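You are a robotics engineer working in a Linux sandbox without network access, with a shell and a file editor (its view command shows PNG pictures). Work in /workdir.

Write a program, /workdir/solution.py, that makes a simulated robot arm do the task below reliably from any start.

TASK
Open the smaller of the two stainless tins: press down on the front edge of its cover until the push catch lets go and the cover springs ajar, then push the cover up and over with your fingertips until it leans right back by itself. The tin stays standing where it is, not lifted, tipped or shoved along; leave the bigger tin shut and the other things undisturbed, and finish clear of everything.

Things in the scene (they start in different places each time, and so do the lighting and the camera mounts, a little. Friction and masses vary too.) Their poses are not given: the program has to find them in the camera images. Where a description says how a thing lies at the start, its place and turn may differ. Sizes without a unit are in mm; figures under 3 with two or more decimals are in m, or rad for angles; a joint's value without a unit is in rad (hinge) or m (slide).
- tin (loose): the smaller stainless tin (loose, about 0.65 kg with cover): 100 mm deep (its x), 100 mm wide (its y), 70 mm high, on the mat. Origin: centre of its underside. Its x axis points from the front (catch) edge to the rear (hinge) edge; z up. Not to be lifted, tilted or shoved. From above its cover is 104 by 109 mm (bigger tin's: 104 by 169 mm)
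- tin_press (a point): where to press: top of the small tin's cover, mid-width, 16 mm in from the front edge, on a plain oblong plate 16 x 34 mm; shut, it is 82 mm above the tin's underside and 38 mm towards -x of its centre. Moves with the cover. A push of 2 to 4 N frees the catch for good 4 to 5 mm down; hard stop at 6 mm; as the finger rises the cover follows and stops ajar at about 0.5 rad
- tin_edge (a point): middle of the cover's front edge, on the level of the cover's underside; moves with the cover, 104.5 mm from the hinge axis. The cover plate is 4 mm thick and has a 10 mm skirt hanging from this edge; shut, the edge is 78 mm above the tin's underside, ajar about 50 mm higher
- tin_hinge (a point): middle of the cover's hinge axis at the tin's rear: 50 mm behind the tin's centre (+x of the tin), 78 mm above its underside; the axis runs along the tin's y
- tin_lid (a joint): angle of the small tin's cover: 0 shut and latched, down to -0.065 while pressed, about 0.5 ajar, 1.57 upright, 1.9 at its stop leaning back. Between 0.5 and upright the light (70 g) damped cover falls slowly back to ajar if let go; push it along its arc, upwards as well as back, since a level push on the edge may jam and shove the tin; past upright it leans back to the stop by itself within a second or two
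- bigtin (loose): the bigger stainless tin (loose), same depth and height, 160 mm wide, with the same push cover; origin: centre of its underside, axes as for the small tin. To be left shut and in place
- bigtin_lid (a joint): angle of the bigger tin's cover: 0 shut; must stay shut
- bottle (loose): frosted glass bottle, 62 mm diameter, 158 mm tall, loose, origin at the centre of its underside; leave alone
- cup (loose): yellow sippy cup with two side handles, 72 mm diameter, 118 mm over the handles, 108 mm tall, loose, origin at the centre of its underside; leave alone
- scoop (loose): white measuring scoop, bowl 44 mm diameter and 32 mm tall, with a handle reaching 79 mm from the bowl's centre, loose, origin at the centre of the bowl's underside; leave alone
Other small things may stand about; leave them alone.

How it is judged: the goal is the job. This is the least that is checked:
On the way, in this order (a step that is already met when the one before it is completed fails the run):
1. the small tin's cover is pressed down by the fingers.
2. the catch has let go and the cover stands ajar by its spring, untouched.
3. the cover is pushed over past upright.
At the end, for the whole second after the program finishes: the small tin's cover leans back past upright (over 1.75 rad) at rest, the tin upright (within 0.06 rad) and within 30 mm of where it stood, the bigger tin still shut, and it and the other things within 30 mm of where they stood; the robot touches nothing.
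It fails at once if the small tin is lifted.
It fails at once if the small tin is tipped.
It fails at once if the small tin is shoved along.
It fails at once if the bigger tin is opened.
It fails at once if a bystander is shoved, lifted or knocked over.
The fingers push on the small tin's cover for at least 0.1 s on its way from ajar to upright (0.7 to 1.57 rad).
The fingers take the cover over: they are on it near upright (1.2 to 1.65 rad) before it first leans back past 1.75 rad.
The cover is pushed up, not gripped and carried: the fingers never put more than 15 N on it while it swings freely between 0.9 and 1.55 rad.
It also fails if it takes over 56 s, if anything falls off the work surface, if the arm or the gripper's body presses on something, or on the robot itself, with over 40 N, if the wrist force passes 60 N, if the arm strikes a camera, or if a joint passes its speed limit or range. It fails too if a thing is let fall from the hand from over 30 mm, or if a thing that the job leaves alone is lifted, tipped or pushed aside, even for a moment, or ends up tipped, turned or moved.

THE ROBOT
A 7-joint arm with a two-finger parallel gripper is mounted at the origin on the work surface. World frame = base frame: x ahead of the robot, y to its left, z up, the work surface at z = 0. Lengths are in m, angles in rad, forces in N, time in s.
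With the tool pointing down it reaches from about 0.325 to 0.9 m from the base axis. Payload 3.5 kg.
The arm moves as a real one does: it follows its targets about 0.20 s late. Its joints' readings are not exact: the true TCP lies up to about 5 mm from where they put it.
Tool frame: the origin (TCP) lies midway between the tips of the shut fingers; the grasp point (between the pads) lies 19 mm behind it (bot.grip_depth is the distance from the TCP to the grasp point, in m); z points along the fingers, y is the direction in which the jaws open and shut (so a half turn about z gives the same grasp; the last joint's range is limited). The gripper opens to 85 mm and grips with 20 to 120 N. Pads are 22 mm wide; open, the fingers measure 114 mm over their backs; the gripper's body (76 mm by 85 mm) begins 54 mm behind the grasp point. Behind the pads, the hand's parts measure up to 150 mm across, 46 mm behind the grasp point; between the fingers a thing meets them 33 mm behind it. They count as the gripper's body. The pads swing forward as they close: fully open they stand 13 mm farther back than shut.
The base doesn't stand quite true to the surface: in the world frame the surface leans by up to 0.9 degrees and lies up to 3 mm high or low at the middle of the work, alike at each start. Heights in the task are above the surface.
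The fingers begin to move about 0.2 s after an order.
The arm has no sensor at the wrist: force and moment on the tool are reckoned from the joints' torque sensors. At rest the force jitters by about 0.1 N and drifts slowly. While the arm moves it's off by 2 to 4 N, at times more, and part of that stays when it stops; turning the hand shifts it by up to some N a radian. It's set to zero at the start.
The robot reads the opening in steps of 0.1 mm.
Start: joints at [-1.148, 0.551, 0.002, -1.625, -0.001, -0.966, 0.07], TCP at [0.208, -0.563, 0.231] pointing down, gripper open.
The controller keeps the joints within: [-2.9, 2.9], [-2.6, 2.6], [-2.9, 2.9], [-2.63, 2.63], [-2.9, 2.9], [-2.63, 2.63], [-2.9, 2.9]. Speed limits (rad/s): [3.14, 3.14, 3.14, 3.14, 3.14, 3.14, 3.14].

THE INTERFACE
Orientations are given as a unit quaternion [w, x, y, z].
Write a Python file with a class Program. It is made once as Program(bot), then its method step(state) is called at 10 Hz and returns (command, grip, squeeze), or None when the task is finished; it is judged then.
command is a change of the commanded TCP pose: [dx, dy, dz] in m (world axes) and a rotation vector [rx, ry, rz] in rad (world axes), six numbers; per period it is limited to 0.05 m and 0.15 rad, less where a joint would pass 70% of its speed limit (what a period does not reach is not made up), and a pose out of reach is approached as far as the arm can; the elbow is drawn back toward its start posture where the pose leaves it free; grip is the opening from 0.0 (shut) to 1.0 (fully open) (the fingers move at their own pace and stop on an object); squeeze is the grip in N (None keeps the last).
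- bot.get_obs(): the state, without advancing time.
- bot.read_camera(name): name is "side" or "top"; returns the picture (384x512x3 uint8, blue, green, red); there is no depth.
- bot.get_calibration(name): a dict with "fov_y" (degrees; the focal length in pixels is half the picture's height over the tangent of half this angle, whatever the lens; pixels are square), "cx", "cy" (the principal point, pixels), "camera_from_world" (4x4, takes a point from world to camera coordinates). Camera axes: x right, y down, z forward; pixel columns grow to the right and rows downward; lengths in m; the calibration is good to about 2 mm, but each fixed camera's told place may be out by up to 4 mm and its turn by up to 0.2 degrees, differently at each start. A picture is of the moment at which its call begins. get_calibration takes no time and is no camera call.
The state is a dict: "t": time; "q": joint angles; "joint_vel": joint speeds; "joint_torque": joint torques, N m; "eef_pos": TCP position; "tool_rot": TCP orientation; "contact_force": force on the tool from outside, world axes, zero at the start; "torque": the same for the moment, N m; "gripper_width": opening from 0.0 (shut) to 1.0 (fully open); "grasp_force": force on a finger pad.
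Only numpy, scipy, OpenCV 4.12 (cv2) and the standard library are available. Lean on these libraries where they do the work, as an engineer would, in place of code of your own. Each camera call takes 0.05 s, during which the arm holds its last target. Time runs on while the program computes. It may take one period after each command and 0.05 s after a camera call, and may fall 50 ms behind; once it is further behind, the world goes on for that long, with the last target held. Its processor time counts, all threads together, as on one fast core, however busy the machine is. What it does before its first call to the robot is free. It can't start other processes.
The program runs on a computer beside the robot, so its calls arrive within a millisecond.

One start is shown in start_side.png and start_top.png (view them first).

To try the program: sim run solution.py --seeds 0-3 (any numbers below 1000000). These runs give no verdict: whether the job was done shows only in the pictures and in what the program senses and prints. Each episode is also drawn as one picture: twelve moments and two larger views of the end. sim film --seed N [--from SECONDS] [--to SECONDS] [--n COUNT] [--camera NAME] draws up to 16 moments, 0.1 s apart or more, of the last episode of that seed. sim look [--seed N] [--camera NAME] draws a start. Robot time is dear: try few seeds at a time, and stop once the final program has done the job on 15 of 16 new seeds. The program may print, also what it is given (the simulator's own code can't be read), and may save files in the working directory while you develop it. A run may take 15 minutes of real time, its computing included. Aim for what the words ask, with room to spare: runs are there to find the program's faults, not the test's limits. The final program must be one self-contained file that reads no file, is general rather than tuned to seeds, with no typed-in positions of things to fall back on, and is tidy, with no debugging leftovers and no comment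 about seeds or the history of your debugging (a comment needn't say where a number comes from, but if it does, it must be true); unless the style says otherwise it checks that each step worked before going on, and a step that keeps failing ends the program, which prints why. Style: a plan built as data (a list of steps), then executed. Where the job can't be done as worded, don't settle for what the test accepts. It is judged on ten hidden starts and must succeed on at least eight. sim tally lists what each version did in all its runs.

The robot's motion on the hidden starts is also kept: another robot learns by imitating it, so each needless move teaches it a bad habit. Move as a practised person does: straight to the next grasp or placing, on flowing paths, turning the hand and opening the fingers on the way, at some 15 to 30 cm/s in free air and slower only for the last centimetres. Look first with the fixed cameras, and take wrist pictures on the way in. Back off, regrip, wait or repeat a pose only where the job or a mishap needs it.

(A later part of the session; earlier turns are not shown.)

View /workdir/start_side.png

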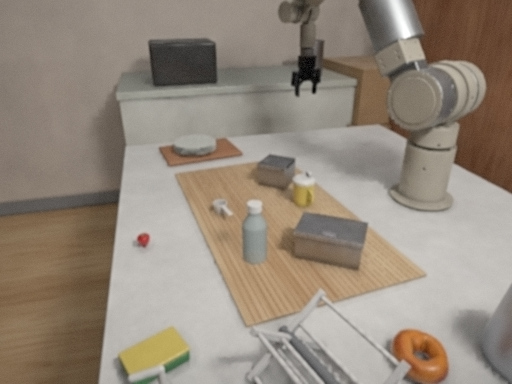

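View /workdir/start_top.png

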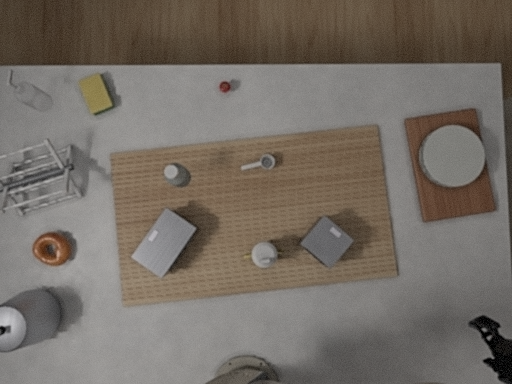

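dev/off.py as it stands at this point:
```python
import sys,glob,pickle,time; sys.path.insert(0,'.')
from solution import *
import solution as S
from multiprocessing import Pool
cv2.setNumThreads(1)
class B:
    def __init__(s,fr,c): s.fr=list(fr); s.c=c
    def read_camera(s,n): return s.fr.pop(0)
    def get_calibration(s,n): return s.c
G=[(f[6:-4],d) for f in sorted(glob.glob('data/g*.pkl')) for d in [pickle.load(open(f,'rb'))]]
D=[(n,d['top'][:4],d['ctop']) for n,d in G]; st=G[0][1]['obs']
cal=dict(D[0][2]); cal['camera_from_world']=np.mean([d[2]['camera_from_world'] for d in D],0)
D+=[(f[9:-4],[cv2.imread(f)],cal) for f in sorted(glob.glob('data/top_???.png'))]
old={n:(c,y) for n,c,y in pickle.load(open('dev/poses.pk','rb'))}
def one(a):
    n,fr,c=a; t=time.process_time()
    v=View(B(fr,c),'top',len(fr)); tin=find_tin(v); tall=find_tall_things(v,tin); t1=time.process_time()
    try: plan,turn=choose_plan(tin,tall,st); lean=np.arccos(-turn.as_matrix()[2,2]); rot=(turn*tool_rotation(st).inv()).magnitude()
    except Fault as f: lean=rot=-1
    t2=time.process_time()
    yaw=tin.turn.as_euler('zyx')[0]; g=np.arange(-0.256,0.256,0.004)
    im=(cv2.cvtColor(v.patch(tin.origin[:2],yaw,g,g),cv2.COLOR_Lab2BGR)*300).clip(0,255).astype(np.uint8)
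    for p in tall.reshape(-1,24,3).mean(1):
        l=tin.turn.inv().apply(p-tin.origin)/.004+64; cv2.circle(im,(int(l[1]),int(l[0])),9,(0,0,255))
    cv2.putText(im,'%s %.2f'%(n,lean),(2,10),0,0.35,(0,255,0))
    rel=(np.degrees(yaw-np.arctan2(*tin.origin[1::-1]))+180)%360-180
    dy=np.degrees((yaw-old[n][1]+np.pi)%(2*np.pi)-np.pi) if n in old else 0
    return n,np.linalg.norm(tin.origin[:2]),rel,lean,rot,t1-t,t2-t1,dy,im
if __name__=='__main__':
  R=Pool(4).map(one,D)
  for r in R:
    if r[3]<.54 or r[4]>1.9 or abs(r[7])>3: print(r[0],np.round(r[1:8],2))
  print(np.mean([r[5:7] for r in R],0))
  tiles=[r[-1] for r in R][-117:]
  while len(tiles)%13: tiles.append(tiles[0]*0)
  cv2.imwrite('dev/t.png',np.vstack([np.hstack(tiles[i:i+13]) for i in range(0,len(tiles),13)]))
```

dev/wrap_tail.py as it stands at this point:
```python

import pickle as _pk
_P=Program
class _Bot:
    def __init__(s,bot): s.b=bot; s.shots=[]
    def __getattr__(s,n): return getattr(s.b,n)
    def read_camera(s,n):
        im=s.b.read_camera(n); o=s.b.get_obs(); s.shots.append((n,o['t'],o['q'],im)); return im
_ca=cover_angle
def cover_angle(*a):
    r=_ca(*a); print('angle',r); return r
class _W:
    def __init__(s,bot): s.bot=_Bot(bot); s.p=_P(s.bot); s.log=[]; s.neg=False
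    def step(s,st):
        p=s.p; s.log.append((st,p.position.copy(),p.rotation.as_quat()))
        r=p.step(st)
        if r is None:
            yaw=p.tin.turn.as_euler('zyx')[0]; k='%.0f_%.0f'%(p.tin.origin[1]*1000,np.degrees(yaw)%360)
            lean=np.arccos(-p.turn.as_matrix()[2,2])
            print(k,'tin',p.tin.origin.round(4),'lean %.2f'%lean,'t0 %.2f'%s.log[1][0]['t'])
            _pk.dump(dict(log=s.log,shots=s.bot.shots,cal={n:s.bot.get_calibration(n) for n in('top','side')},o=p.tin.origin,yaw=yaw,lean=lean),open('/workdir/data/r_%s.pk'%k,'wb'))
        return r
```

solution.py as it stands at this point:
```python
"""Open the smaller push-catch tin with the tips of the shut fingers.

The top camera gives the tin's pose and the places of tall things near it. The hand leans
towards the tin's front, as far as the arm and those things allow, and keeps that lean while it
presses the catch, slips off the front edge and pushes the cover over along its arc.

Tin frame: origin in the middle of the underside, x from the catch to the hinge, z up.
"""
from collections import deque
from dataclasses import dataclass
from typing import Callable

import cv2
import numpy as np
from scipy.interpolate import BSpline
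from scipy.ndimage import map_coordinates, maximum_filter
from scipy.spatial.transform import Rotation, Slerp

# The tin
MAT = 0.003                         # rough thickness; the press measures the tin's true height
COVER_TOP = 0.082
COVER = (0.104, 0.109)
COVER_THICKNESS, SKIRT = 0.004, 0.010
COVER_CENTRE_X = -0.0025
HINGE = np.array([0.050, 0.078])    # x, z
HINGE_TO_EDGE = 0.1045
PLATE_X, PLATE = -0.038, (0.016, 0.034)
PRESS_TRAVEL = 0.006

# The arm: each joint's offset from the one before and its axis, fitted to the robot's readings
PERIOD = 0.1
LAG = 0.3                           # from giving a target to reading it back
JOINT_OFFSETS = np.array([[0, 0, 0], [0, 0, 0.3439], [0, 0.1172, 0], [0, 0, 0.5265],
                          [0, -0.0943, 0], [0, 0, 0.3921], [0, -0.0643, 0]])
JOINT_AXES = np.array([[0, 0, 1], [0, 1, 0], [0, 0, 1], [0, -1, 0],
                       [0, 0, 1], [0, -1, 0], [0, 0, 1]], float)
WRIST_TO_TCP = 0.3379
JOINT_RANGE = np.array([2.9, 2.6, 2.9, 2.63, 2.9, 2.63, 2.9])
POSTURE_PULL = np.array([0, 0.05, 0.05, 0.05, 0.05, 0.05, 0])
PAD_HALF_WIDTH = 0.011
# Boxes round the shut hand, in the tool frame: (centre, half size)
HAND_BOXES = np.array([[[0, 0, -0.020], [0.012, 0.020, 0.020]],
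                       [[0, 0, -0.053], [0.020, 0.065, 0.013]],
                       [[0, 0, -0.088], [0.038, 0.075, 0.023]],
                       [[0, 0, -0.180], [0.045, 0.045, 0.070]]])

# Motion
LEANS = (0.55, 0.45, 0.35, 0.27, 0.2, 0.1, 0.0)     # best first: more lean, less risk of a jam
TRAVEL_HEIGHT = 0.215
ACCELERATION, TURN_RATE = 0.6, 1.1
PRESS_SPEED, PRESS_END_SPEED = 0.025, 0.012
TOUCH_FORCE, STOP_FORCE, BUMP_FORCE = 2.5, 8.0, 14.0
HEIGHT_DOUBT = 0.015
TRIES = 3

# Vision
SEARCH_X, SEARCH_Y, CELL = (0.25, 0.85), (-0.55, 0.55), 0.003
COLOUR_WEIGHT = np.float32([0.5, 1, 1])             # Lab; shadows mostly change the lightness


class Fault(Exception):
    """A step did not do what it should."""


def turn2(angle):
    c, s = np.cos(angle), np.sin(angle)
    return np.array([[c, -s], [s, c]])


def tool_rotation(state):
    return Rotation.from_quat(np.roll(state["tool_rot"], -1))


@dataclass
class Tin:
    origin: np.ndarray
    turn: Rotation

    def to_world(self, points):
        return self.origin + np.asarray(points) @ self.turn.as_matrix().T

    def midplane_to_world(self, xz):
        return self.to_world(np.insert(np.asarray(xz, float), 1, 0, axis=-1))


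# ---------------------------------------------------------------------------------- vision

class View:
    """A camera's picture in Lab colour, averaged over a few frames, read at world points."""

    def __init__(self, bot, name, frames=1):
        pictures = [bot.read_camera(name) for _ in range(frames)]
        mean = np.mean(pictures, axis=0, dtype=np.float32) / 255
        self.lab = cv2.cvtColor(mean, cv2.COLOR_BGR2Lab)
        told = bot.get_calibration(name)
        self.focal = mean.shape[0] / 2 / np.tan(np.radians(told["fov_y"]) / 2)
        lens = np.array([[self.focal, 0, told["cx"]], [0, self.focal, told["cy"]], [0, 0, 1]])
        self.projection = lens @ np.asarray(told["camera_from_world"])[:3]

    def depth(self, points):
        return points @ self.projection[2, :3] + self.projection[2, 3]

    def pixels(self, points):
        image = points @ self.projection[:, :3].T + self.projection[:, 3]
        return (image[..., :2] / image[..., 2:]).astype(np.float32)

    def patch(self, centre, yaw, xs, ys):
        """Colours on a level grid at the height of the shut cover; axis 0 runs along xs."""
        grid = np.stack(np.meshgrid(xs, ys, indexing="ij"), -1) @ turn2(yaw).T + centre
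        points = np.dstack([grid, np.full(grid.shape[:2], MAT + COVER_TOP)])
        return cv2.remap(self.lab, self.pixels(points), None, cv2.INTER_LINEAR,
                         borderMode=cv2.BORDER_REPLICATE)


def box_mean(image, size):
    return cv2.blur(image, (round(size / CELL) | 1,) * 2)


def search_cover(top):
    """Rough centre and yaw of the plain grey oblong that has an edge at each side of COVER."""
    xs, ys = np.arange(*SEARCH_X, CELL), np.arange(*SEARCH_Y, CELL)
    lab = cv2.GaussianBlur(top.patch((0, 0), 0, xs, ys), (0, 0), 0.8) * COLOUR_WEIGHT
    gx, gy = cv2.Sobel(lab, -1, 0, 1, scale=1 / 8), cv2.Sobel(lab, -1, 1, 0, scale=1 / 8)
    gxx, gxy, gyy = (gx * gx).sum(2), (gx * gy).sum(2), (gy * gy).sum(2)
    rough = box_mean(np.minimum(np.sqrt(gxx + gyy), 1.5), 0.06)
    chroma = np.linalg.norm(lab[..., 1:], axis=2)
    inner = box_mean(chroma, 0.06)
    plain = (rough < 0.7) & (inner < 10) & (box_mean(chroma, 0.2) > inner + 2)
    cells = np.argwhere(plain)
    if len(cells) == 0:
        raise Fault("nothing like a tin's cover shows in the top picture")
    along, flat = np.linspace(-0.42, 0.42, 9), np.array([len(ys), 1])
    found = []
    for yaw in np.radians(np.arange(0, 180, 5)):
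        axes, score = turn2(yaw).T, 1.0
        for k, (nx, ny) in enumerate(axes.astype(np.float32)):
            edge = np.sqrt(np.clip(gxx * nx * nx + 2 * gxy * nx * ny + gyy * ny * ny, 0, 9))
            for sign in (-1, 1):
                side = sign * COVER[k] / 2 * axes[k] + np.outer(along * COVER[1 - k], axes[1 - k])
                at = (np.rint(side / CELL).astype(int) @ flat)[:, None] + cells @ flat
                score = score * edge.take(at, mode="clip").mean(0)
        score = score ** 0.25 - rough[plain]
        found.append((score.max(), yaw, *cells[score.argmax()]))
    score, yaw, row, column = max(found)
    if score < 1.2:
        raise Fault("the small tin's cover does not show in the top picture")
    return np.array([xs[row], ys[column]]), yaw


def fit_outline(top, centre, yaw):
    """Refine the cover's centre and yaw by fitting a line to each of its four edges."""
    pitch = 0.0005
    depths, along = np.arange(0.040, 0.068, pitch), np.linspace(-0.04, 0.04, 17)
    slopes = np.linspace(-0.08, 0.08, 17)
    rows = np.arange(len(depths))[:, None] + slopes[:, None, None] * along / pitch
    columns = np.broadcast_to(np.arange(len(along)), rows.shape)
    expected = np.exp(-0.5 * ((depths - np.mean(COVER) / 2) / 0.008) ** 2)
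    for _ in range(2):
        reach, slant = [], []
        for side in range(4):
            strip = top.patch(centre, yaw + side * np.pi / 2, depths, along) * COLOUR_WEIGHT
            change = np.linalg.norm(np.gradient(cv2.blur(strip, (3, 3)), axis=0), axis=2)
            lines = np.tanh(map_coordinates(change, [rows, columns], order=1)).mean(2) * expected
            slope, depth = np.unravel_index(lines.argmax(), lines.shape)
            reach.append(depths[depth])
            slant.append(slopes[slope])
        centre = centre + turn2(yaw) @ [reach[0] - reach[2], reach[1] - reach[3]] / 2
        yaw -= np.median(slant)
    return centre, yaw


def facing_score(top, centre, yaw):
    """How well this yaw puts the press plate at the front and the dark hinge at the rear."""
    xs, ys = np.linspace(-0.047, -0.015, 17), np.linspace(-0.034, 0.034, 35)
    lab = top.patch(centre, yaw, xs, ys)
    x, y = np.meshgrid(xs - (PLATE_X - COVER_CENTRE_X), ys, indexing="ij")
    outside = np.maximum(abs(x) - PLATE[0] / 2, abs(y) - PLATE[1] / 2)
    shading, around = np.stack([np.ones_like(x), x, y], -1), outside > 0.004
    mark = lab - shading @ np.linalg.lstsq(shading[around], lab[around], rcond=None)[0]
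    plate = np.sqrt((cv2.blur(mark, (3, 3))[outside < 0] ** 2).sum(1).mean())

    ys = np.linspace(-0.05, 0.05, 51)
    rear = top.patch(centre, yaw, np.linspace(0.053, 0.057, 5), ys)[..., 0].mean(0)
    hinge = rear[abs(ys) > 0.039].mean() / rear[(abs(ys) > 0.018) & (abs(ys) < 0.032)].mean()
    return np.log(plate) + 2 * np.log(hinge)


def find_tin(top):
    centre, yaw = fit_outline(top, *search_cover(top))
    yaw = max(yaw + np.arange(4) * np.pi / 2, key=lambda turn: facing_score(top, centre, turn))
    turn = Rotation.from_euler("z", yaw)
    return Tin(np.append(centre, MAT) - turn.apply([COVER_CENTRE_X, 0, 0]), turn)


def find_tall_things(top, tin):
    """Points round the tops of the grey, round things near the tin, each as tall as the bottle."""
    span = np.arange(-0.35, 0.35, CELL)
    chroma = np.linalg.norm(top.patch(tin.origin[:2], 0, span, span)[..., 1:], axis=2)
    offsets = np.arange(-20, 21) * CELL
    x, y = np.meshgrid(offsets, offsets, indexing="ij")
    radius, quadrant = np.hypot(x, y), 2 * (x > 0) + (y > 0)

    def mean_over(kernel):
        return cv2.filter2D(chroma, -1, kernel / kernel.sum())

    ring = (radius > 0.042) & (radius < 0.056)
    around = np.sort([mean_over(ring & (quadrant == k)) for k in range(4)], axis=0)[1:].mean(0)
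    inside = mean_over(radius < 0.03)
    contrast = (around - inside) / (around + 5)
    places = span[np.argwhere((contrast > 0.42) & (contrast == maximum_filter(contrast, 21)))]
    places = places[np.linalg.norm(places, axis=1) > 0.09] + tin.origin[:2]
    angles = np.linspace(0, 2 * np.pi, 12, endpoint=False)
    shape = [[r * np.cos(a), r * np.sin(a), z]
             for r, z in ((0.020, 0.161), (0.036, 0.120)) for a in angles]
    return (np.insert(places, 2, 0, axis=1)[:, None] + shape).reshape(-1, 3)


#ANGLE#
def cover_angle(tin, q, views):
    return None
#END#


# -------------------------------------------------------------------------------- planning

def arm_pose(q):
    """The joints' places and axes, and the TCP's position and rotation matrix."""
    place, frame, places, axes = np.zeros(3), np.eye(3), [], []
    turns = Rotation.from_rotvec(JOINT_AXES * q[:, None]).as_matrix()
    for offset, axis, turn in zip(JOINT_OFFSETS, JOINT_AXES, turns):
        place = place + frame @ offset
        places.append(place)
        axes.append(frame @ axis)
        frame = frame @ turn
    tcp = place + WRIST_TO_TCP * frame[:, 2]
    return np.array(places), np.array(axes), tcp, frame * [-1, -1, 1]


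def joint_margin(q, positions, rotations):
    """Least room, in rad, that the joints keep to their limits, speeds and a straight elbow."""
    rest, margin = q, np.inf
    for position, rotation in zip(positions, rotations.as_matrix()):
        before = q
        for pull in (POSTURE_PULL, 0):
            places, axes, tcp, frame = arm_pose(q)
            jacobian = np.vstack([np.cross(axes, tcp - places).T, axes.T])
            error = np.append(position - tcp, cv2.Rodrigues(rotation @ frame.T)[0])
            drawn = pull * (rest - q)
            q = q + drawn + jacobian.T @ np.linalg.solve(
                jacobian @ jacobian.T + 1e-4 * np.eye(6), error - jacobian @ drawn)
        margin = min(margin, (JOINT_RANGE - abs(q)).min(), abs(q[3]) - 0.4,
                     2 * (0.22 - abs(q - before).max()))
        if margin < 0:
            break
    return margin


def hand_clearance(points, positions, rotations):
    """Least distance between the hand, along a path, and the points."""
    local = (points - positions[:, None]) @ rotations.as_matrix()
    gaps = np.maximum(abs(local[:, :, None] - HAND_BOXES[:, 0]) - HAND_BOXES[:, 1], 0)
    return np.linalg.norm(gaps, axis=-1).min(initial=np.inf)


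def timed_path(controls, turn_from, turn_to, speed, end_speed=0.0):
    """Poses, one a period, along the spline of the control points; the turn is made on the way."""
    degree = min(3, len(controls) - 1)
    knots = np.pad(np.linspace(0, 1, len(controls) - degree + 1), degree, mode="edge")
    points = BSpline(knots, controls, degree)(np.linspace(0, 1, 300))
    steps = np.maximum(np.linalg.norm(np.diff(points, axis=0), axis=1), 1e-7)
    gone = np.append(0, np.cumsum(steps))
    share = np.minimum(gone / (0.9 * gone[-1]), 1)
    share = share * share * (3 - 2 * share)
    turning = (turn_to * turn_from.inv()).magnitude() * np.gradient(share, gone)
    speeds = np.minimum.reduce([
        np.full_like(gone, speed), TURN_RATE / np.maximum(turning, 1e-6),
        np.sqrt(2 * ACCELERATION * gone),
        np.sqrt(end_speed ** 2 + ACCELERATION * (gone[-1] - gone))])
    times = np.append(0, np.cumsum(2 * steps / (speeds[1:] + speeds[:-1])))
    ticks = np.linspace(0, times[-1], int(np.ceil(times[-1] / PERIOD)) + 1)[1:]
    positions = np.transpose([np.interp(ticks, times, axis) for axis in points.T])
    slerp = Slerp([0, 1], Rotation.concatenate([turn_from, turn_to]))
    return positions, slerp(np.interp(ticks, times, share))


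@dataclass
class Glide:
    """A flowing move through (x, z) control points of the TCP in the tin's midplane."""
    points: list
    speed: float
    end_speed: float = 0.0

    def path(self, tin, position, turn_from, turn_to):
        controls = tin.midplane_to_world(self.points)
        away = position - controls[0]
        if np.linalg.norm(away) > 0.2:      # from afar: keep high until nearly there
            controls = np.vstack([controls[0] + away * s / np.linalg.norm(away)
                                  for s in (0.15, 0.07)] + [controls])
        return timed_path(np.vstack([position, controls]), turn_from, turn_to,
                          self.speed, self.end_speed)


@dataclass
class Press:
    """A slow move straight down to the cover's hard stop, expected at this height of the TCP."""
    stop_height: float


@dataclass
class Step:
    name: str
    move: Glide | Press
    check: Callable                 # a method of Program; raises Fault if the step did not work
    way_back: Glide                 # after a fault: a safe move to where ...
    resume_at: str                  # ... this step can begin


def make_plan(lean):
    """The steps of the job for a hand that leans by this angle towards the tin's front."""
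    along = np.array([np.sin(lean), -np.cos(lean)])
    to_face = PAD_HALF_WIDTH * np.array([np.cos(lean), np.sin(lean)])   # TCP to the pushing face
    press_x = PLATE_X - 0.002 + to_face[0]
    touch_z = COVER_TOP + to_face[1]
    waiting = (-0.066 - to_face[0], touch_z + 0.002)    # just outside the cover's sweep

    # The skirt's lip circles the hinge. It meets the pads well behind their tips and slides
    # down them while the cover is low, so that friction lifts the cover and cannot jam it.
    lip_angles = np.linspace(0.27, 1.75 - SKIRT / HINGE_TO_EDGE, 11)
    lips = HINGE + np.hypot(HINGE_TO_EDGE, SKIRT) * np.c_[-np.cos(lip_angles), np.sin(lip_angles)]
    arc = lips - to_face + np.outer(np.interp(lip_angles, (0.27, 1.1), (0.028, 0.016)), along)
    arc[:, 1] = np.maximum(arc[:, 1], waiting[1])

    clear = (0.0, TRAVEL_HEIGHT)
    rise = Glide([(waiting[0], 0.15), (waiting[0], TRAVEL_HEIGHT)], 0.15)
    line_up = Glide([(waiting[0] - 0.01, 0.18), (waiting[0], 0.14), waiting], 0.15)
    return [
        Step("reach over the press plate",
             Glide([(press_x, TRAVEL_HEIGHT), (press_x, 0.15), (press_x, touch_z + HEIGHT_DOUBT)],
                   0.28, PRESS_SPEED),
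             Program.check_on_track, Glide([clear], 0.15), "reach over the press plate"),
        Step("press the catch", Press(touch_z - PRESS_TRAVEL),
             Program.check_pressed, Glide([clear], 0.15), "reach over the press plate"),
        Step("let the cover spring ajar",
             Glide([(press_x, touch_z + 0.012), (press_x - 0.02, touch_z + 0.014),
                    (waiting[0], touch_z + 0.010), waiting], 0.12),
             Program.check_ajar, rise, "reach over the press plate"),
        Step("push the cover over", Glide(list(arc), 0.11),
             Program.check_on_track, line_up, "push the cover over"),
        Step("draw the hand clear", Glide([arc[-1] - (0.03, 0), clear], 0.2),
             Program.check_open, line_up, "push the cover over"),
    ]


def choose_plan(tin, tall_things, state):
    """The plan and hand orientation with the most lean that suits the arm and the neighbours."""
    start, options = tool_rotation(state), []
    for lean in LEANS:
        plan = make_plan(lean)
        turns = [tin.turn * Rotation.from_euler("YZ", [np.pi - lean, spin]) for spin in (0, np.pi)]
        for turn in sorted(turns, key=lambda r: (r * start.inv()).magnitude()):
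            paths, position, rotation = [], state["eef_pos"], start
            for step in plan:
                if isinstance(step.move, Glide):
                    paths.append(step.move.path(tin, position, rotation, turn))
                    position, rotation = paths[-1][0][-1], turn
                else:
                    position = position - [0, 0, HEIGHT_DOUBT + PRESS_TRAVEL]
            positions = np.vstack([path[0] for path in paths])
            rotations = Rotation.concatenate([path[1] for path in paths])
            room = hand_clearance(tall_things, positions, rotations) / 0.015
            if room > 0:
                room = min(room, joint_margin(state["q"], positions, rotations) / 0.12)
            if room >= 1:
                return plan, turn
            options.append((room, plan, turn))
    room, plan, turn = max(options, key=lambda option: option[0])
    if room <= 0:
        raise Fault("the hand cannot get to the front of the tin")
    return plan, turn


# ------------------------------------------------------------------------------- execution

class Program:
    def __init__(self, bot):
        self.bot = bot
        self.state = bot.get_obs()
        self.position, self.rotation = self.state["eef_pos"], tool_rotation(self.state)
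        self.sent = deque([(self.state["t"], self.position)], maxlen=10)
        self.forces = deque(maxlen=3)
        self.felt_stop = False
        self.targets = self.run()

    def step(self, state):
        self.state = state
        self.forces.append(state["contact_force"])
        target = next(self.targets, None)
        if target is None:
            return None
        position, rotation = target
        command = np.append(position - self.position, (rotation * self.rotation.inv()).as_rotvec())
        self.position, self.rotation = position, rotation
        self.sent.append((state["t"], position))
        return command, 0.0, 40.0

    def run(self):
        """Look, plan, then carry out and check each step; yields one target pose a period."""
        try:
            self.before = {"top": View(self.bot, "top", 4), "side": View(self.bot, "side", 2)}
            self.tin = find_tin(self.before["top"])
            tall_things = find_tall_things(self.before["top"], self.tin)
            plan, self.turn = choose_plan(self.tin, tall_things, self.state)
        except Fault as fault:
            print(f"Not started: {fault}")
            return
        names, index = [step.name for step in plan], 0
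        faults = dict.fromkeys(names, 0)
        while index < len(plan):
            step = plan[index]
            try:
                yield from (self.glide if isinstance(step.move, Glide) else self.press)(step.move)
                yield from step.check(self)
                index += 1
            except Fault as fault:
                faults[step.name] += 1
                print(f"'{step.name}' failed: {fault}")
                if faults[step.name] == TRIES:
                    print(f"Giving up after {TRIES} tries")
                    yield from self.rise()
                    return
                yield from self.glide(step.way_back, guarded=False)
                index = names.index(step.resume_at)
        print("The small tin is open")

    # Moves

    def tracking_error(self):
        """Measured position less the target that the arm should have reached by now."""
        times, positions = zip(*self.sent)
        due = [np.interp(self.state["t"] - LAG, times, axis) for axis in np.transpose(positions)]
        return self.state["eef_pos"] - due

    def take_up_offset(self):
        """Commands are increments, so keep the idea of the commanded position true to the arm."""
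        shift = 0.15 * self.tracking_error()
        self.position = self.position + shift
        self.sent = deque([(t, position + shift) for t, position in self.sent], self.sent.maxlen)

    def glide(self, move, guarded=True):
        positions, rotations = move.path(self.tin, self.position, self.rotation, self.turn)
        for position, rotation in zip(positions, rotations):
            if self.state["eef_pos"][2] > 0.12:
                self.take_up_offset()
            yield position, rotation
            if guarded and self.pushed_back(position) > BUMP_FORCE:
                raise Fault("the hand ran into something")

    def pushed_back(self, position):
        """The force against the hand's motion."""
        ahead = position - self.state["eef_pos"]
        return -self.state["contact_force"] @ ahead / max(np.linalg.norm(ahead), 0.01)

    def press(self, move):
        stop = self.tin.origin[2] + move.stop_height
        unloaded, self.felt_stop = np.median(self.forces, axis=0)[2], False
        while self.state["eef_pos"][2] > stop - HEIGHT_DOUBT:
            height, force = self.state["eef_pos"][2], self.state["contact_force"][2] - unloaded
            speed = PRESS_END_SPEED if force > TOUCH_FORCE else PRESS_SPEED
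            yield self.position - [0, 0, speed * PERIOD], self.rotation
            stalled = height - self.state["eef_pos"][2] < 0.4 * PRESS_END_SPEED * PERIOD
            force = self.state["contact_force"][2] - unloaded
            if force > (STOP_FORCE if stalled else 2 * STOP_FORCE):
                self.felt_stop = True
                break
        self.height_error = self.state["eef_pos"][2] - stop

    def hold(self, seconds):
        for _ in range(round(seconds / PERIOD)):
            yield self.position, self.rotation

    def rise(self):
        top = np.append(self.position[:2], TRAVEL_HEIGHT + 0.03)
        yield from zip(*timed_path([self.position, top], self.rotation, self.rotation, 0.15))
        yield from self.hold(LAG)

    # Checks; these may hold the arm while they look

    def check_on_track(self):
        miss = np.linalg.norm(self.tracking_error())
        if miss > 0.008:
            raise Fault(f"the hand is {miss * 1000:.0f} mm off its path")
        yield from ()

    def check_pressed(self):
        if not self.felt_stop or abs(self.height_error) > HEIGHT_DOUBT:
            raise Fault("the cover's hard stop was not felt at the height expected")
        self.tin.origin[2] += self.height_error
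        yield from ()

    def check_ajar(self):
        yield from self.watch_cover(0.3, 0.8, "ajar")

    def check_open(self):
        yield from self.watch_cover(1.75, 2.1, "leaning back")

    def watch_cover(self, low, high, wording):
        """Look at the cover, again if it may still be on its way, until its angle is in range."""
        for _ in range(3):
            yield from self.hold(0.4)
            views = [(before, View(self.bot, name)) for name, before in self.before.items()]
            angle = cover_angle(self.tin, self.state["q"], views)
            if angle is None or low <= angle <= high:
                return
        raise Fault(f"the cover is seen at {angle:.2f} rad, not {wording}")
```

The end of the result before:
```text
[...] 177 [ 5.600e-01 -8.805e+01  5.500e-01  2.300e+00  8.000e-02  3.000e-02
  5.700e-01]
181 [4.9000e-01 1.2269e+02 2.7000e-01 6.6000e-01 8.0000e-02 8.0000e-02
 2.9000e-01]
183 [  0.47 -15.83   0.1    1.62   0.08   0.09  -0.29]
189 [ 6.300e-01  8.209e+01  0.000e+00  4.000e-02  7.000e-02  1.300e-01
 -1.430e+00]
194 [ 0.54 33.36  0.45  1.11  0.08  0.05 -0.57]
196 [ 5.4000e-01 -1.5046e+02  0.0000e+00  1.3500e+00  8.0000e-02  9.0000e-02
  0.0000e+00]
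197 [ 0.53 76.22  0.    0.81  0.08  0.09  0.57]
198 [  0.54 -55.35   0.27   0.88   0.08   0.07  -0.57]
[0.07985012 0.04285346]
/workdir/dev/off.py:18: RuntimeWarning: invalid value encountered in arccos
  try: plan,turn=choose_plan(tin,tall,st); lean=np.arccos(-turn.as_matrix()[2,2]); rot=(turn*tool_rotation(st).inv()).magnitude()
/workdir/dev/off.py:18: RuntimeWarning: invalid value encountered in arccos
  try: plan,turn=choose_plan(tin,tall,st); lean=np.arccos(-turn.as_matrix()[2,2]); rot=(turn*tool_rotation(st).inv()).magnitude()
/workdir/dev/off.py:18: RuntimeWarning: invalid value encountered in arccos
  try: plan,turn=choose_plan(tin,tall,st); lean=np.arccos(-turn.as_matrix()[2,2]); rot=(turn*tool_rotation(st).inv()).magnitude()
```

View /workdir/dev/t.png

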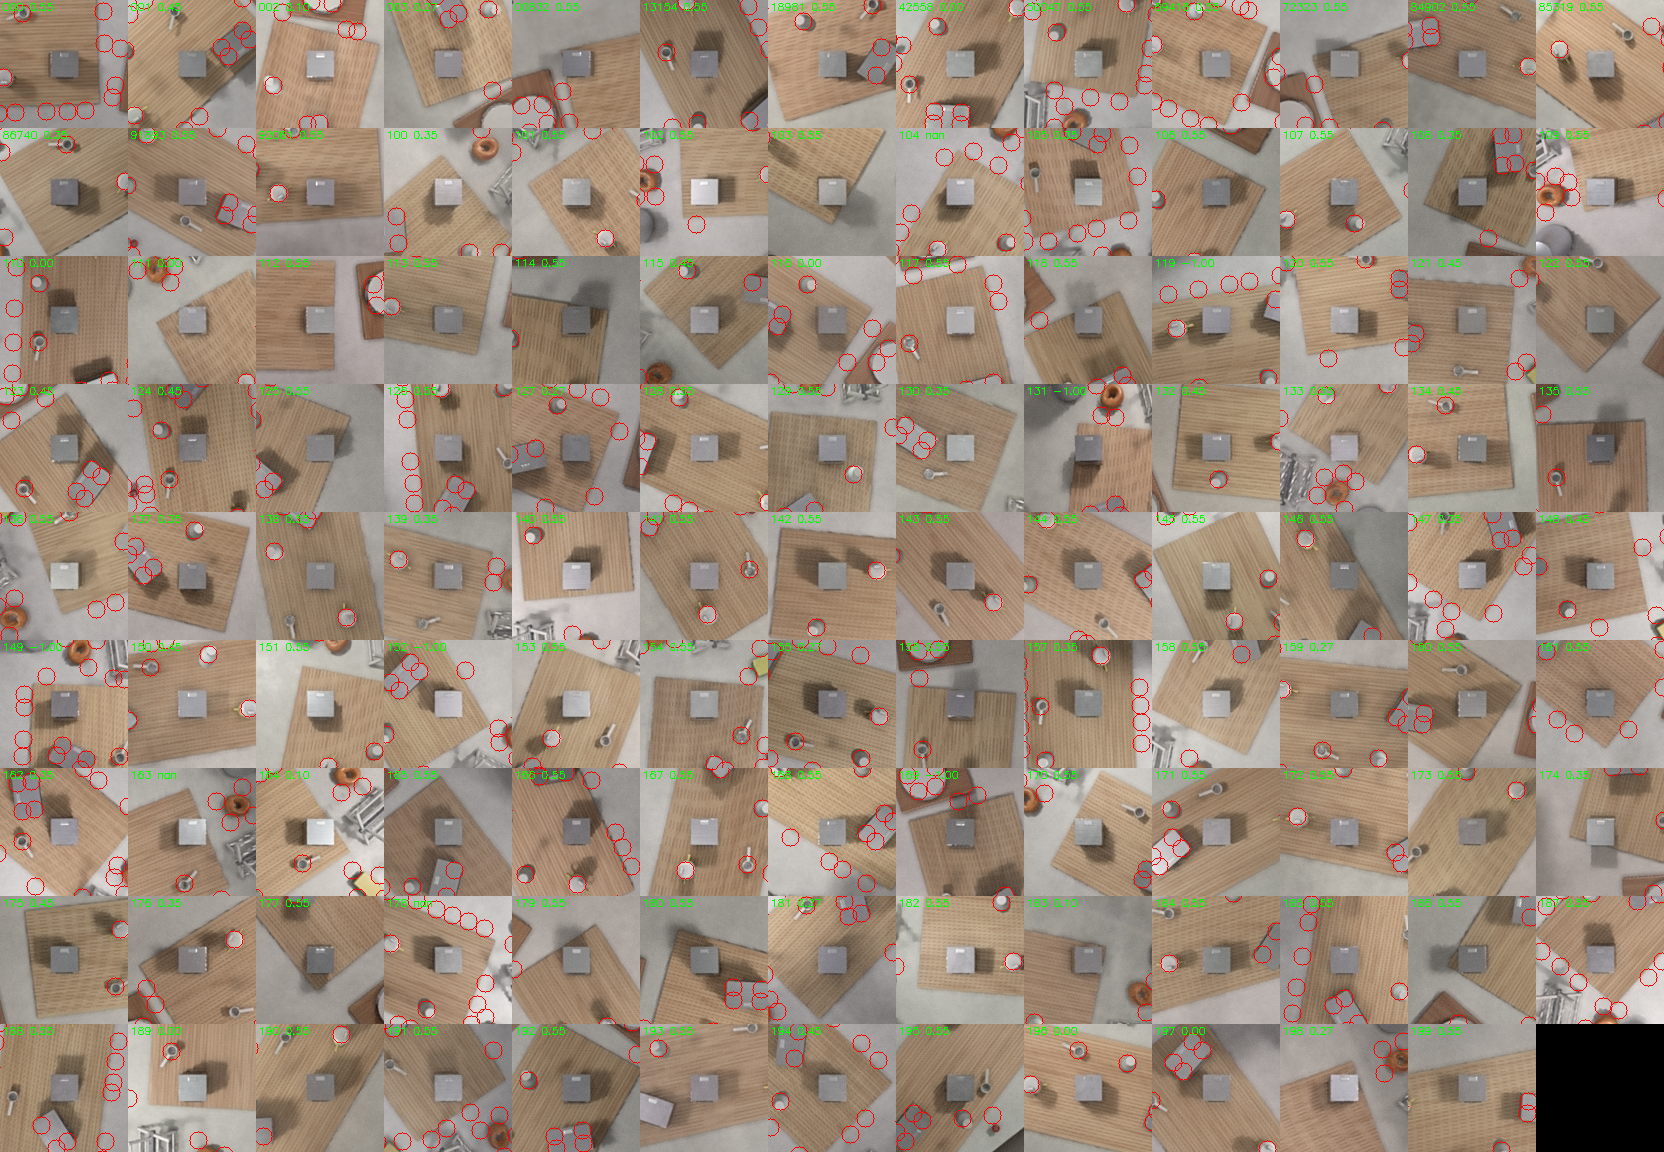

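```bash
cd /workdir; python3 - <<'E'
s=open('solution.py').read()
a=s.index('def find_tall_things'); b=s.index('#ANGLE#')
s=s[:a]+'''def find_tall_things(top, tin):
    """Points round the shoulders and tops of the grey, round things near the tin.

    These are the bottle and the cup; both are taken to be as tall as the bottle.
    """
    span = np.arange(-0.35, 0.35, CELL)
    chroma = np.linalg.norm(top.patch(tin.origin[:2], 0, span, span)[..., 1:], axis=2)
    chroma = cv2.GaussianBlur(chroma, (0, 0), 1)
    directions = np.array([turn2(angle)[0] for angle in np.arange(12) * np.pi / 6])

    def ring(radius):
        shifts = np.rint(directions * radius / CELL).astype(int)
        return np.array([np.roll(chroma, shift, axis=(0, 1)) for shift in shifts])

    inside, outside = ring(0.025), ring(0.046)
    contrast = (outside - inside) / (outside + 5)
    roundness = np.sort(contrast, axis=0)[2:6].mean(0)
    places = span[np.argwhere((roundness > 0.25) & (roundness == maximum_filter(roundness, 21)))]
    places = places[np.linalg.norm(places, axis=1) > 0.09] + tin.origin[:2]
    shape = np.vstack([np.insert(directions * radius, 2, MAT + height, axis=1)
                       for radius, height in BOTTLE_RINGS])
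    return (np.insert(places, 2, 0, axis=1)[:, None] + shape).reshape(-1, 3)


'''+s[b:]
s=s.replace("PRESS_TRAVEL = 0.006\n","PRESS_TRAVEL = 0.006\nBOTTLE_RINGS = ((0.031, 0.115), (0.018, 0.158))     # radius and height of its shoulder and cap\n")
open('solution.py','w').write(s)
E
sed -i 's/np.arccos(-turn.as_matrix()\[2,2\])/np.arccos(min(1,-turn.as_matrix()[2,2]))/; s/^cv2.setNumThreads(1)/cv2.setNumThreads(1); np.set_printoptions(suppress=True,linewidth=150)/' dev/off.py
sed -i 's/np.arccos(-p.turn.as_matrix()\[2,2\])/np.arccos(min(1,-p.turn.as_matrix()[2,2]))/' dev/wrap_tail.py
OMP_NUM_THREADS=1 python3 dev/off.py
python3 - <<'E'
import pickle,numpy as np,cv2,glob,sys
sys.path.insert(0,'dev')
from off import *
T=[]
for n,d in G[:16]:
    v=View(B(d['top'],d['ctop']),'top',4); tin=find_tin(v); tall=find_tall_things(v,tin)
    s=View(B(d['side'],d['cside']),'side',2); im=cv2.resize(np.mean(d['side'],0).astype(np.uint8),None,fx=2,fy=2,interpolation=2)
    for p in s.pixels(tall): cv2.circle(im,(int(p[0]*2+1),int(p[1]*2+1)),1,(0,0,255))
    T.append(im[260:580,280:720])
cv2.imwrite('dev/p.png',np.vstack([np.hstack(T[i:i+4]) for i in range(0,16,4)]))
E
```

View /workdir/dev/t.png

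View /workdir/dev/p.png

```text
002 [  0.67 133.64   0.     0.06   0.06   0.07   0.29]
42558 [  0.6  105.88   0.1    0.1    0.06   0.1   -0.13]
85319 [   0.59 -136.84    0.2     1.03    0.06    0.13    0.57]
86740 [  0.59 143.72   0.35   0.96   0.05   0.05  -1.15]
100 [  0.57 -66.73   0.35   0.75   0.16   0.06  -1.43]
101 [   0.64 -146.54    0.55    2.17    0.06    0.03    0.86]
104 [  0.48 -85.86   0.35   0.43   0.07   0.05  -1.15]
108 [  0.52 -28.85   0.35   0.36   0.14   0.05  -0.86]
110 [ 0.58 83.44  0.1   0.48  0.06  0.15  0.  ]
111 [   0.5  -157.64    0.55    2.25    0.06    0.02   -0.86]
115 [  0.56 115.57   0.45   0.73   0.06   0.03  -0.57]
116 [   0.71 -107.57    0.      1.1     0.06    0.15   -0.42]
119 [ 0.51  7.95  0.35  1.12  0.05  0.05 -0.57]
121 [  0.58 -40.06   0.45   1.04   0.06   0.03  -0.29]
122 [   0.59 -108.81    0.55    2.03    0.06    0.02   -0.29]
127 [   0.59 -129.38    0.27    1.65    0.06    0.07    0.99]
130 [ 0.51  3.31  0.35  1.72  0.06  0.06 -0.86]
131 [   0.47 -126.71    0.55    2.86    0.06    0.03   -1.72]
132 [ 0.55 14.38  0.45  1.11  0.06  0.03  0.16]
134 [   0.61 -159.68    0.35    1.26    0.06    0.05    1.43]
137 [   0.59 -141.03    0.35    1.56    0.07    0.04   -0.57]
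139 [  0.55 -15.83   0.35   1.5    0.06   0.04   0.29]
145 [   0.45 -138.33    0.55    2.38    0.06    0.03   -0.29]
148 [  0.59 -24.62   0.45   1.18   0.06   0.03  -0.29]
149 [   0.5  -118.81    0.55    2.94    0.06    0.03   -1.43]
150 [   0.61 -169.46    0.45    1.31    0.05    0.03   -0.29]
151 [   0.49 -112.79    0.55    2.97    0.06    0.03   -0.86]
152 [ 0.57 22.25  0.45  1.19  0.06  0.03 -1.15]
155 [ 0.47 -0.52  0.27  1.35  0.06  0.07 -0.29]
157 [ 0.47 81.43  0.45  0.79  0.06  0.04 -0.13]
159 [ 0.46 20.73  0.27  1.58  0.06  0.06 -0.29]
162 [ 0.55 23.48  0.45  1.21  0.06  0.03 -1.15]
163 [  0.59 -42.23   0.35   1.1    0.06   0.04  -1.15]
168 [   0.46 -136.41    0.55    1.94    0.06    0.03   -1.15]
169 [  0.66 112.68  -1.    -1.     0.06   0.02   0.29]
170 [   0.52 -169.19    0.55    1.95    0.06    0.02    0.57]
174 [  0.52 -40.51   0.35   0.44   0.06   0.04   0.  ]
175 [ 0.56 19.49  0.45  1.24  0.06  0.04 -0.57]
176 [0.51 6.64 0.35 0.89 0.06 0.05 0.57]
177 [  0.56 -88.05   0.55   2.3    0.06   0.02   0.57]
178 [  0.6  -19.13   0.45   1.35   0.06   0.03  -0.57]
183 [  0.47 -15.83   0.1    1.62   0.06   0.09  -0.29]
189 [ 0.63 82.09  0.    0.04  0.05  0.08 -1.43]
194 [ 0.54 33.36  0.45  1.11  0.06  0.04 -0.57]
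198 [  0.54 -55.35   0.27   0.88   0.06   0.06  -0.57]
[0.06285064 0.02860977]
```

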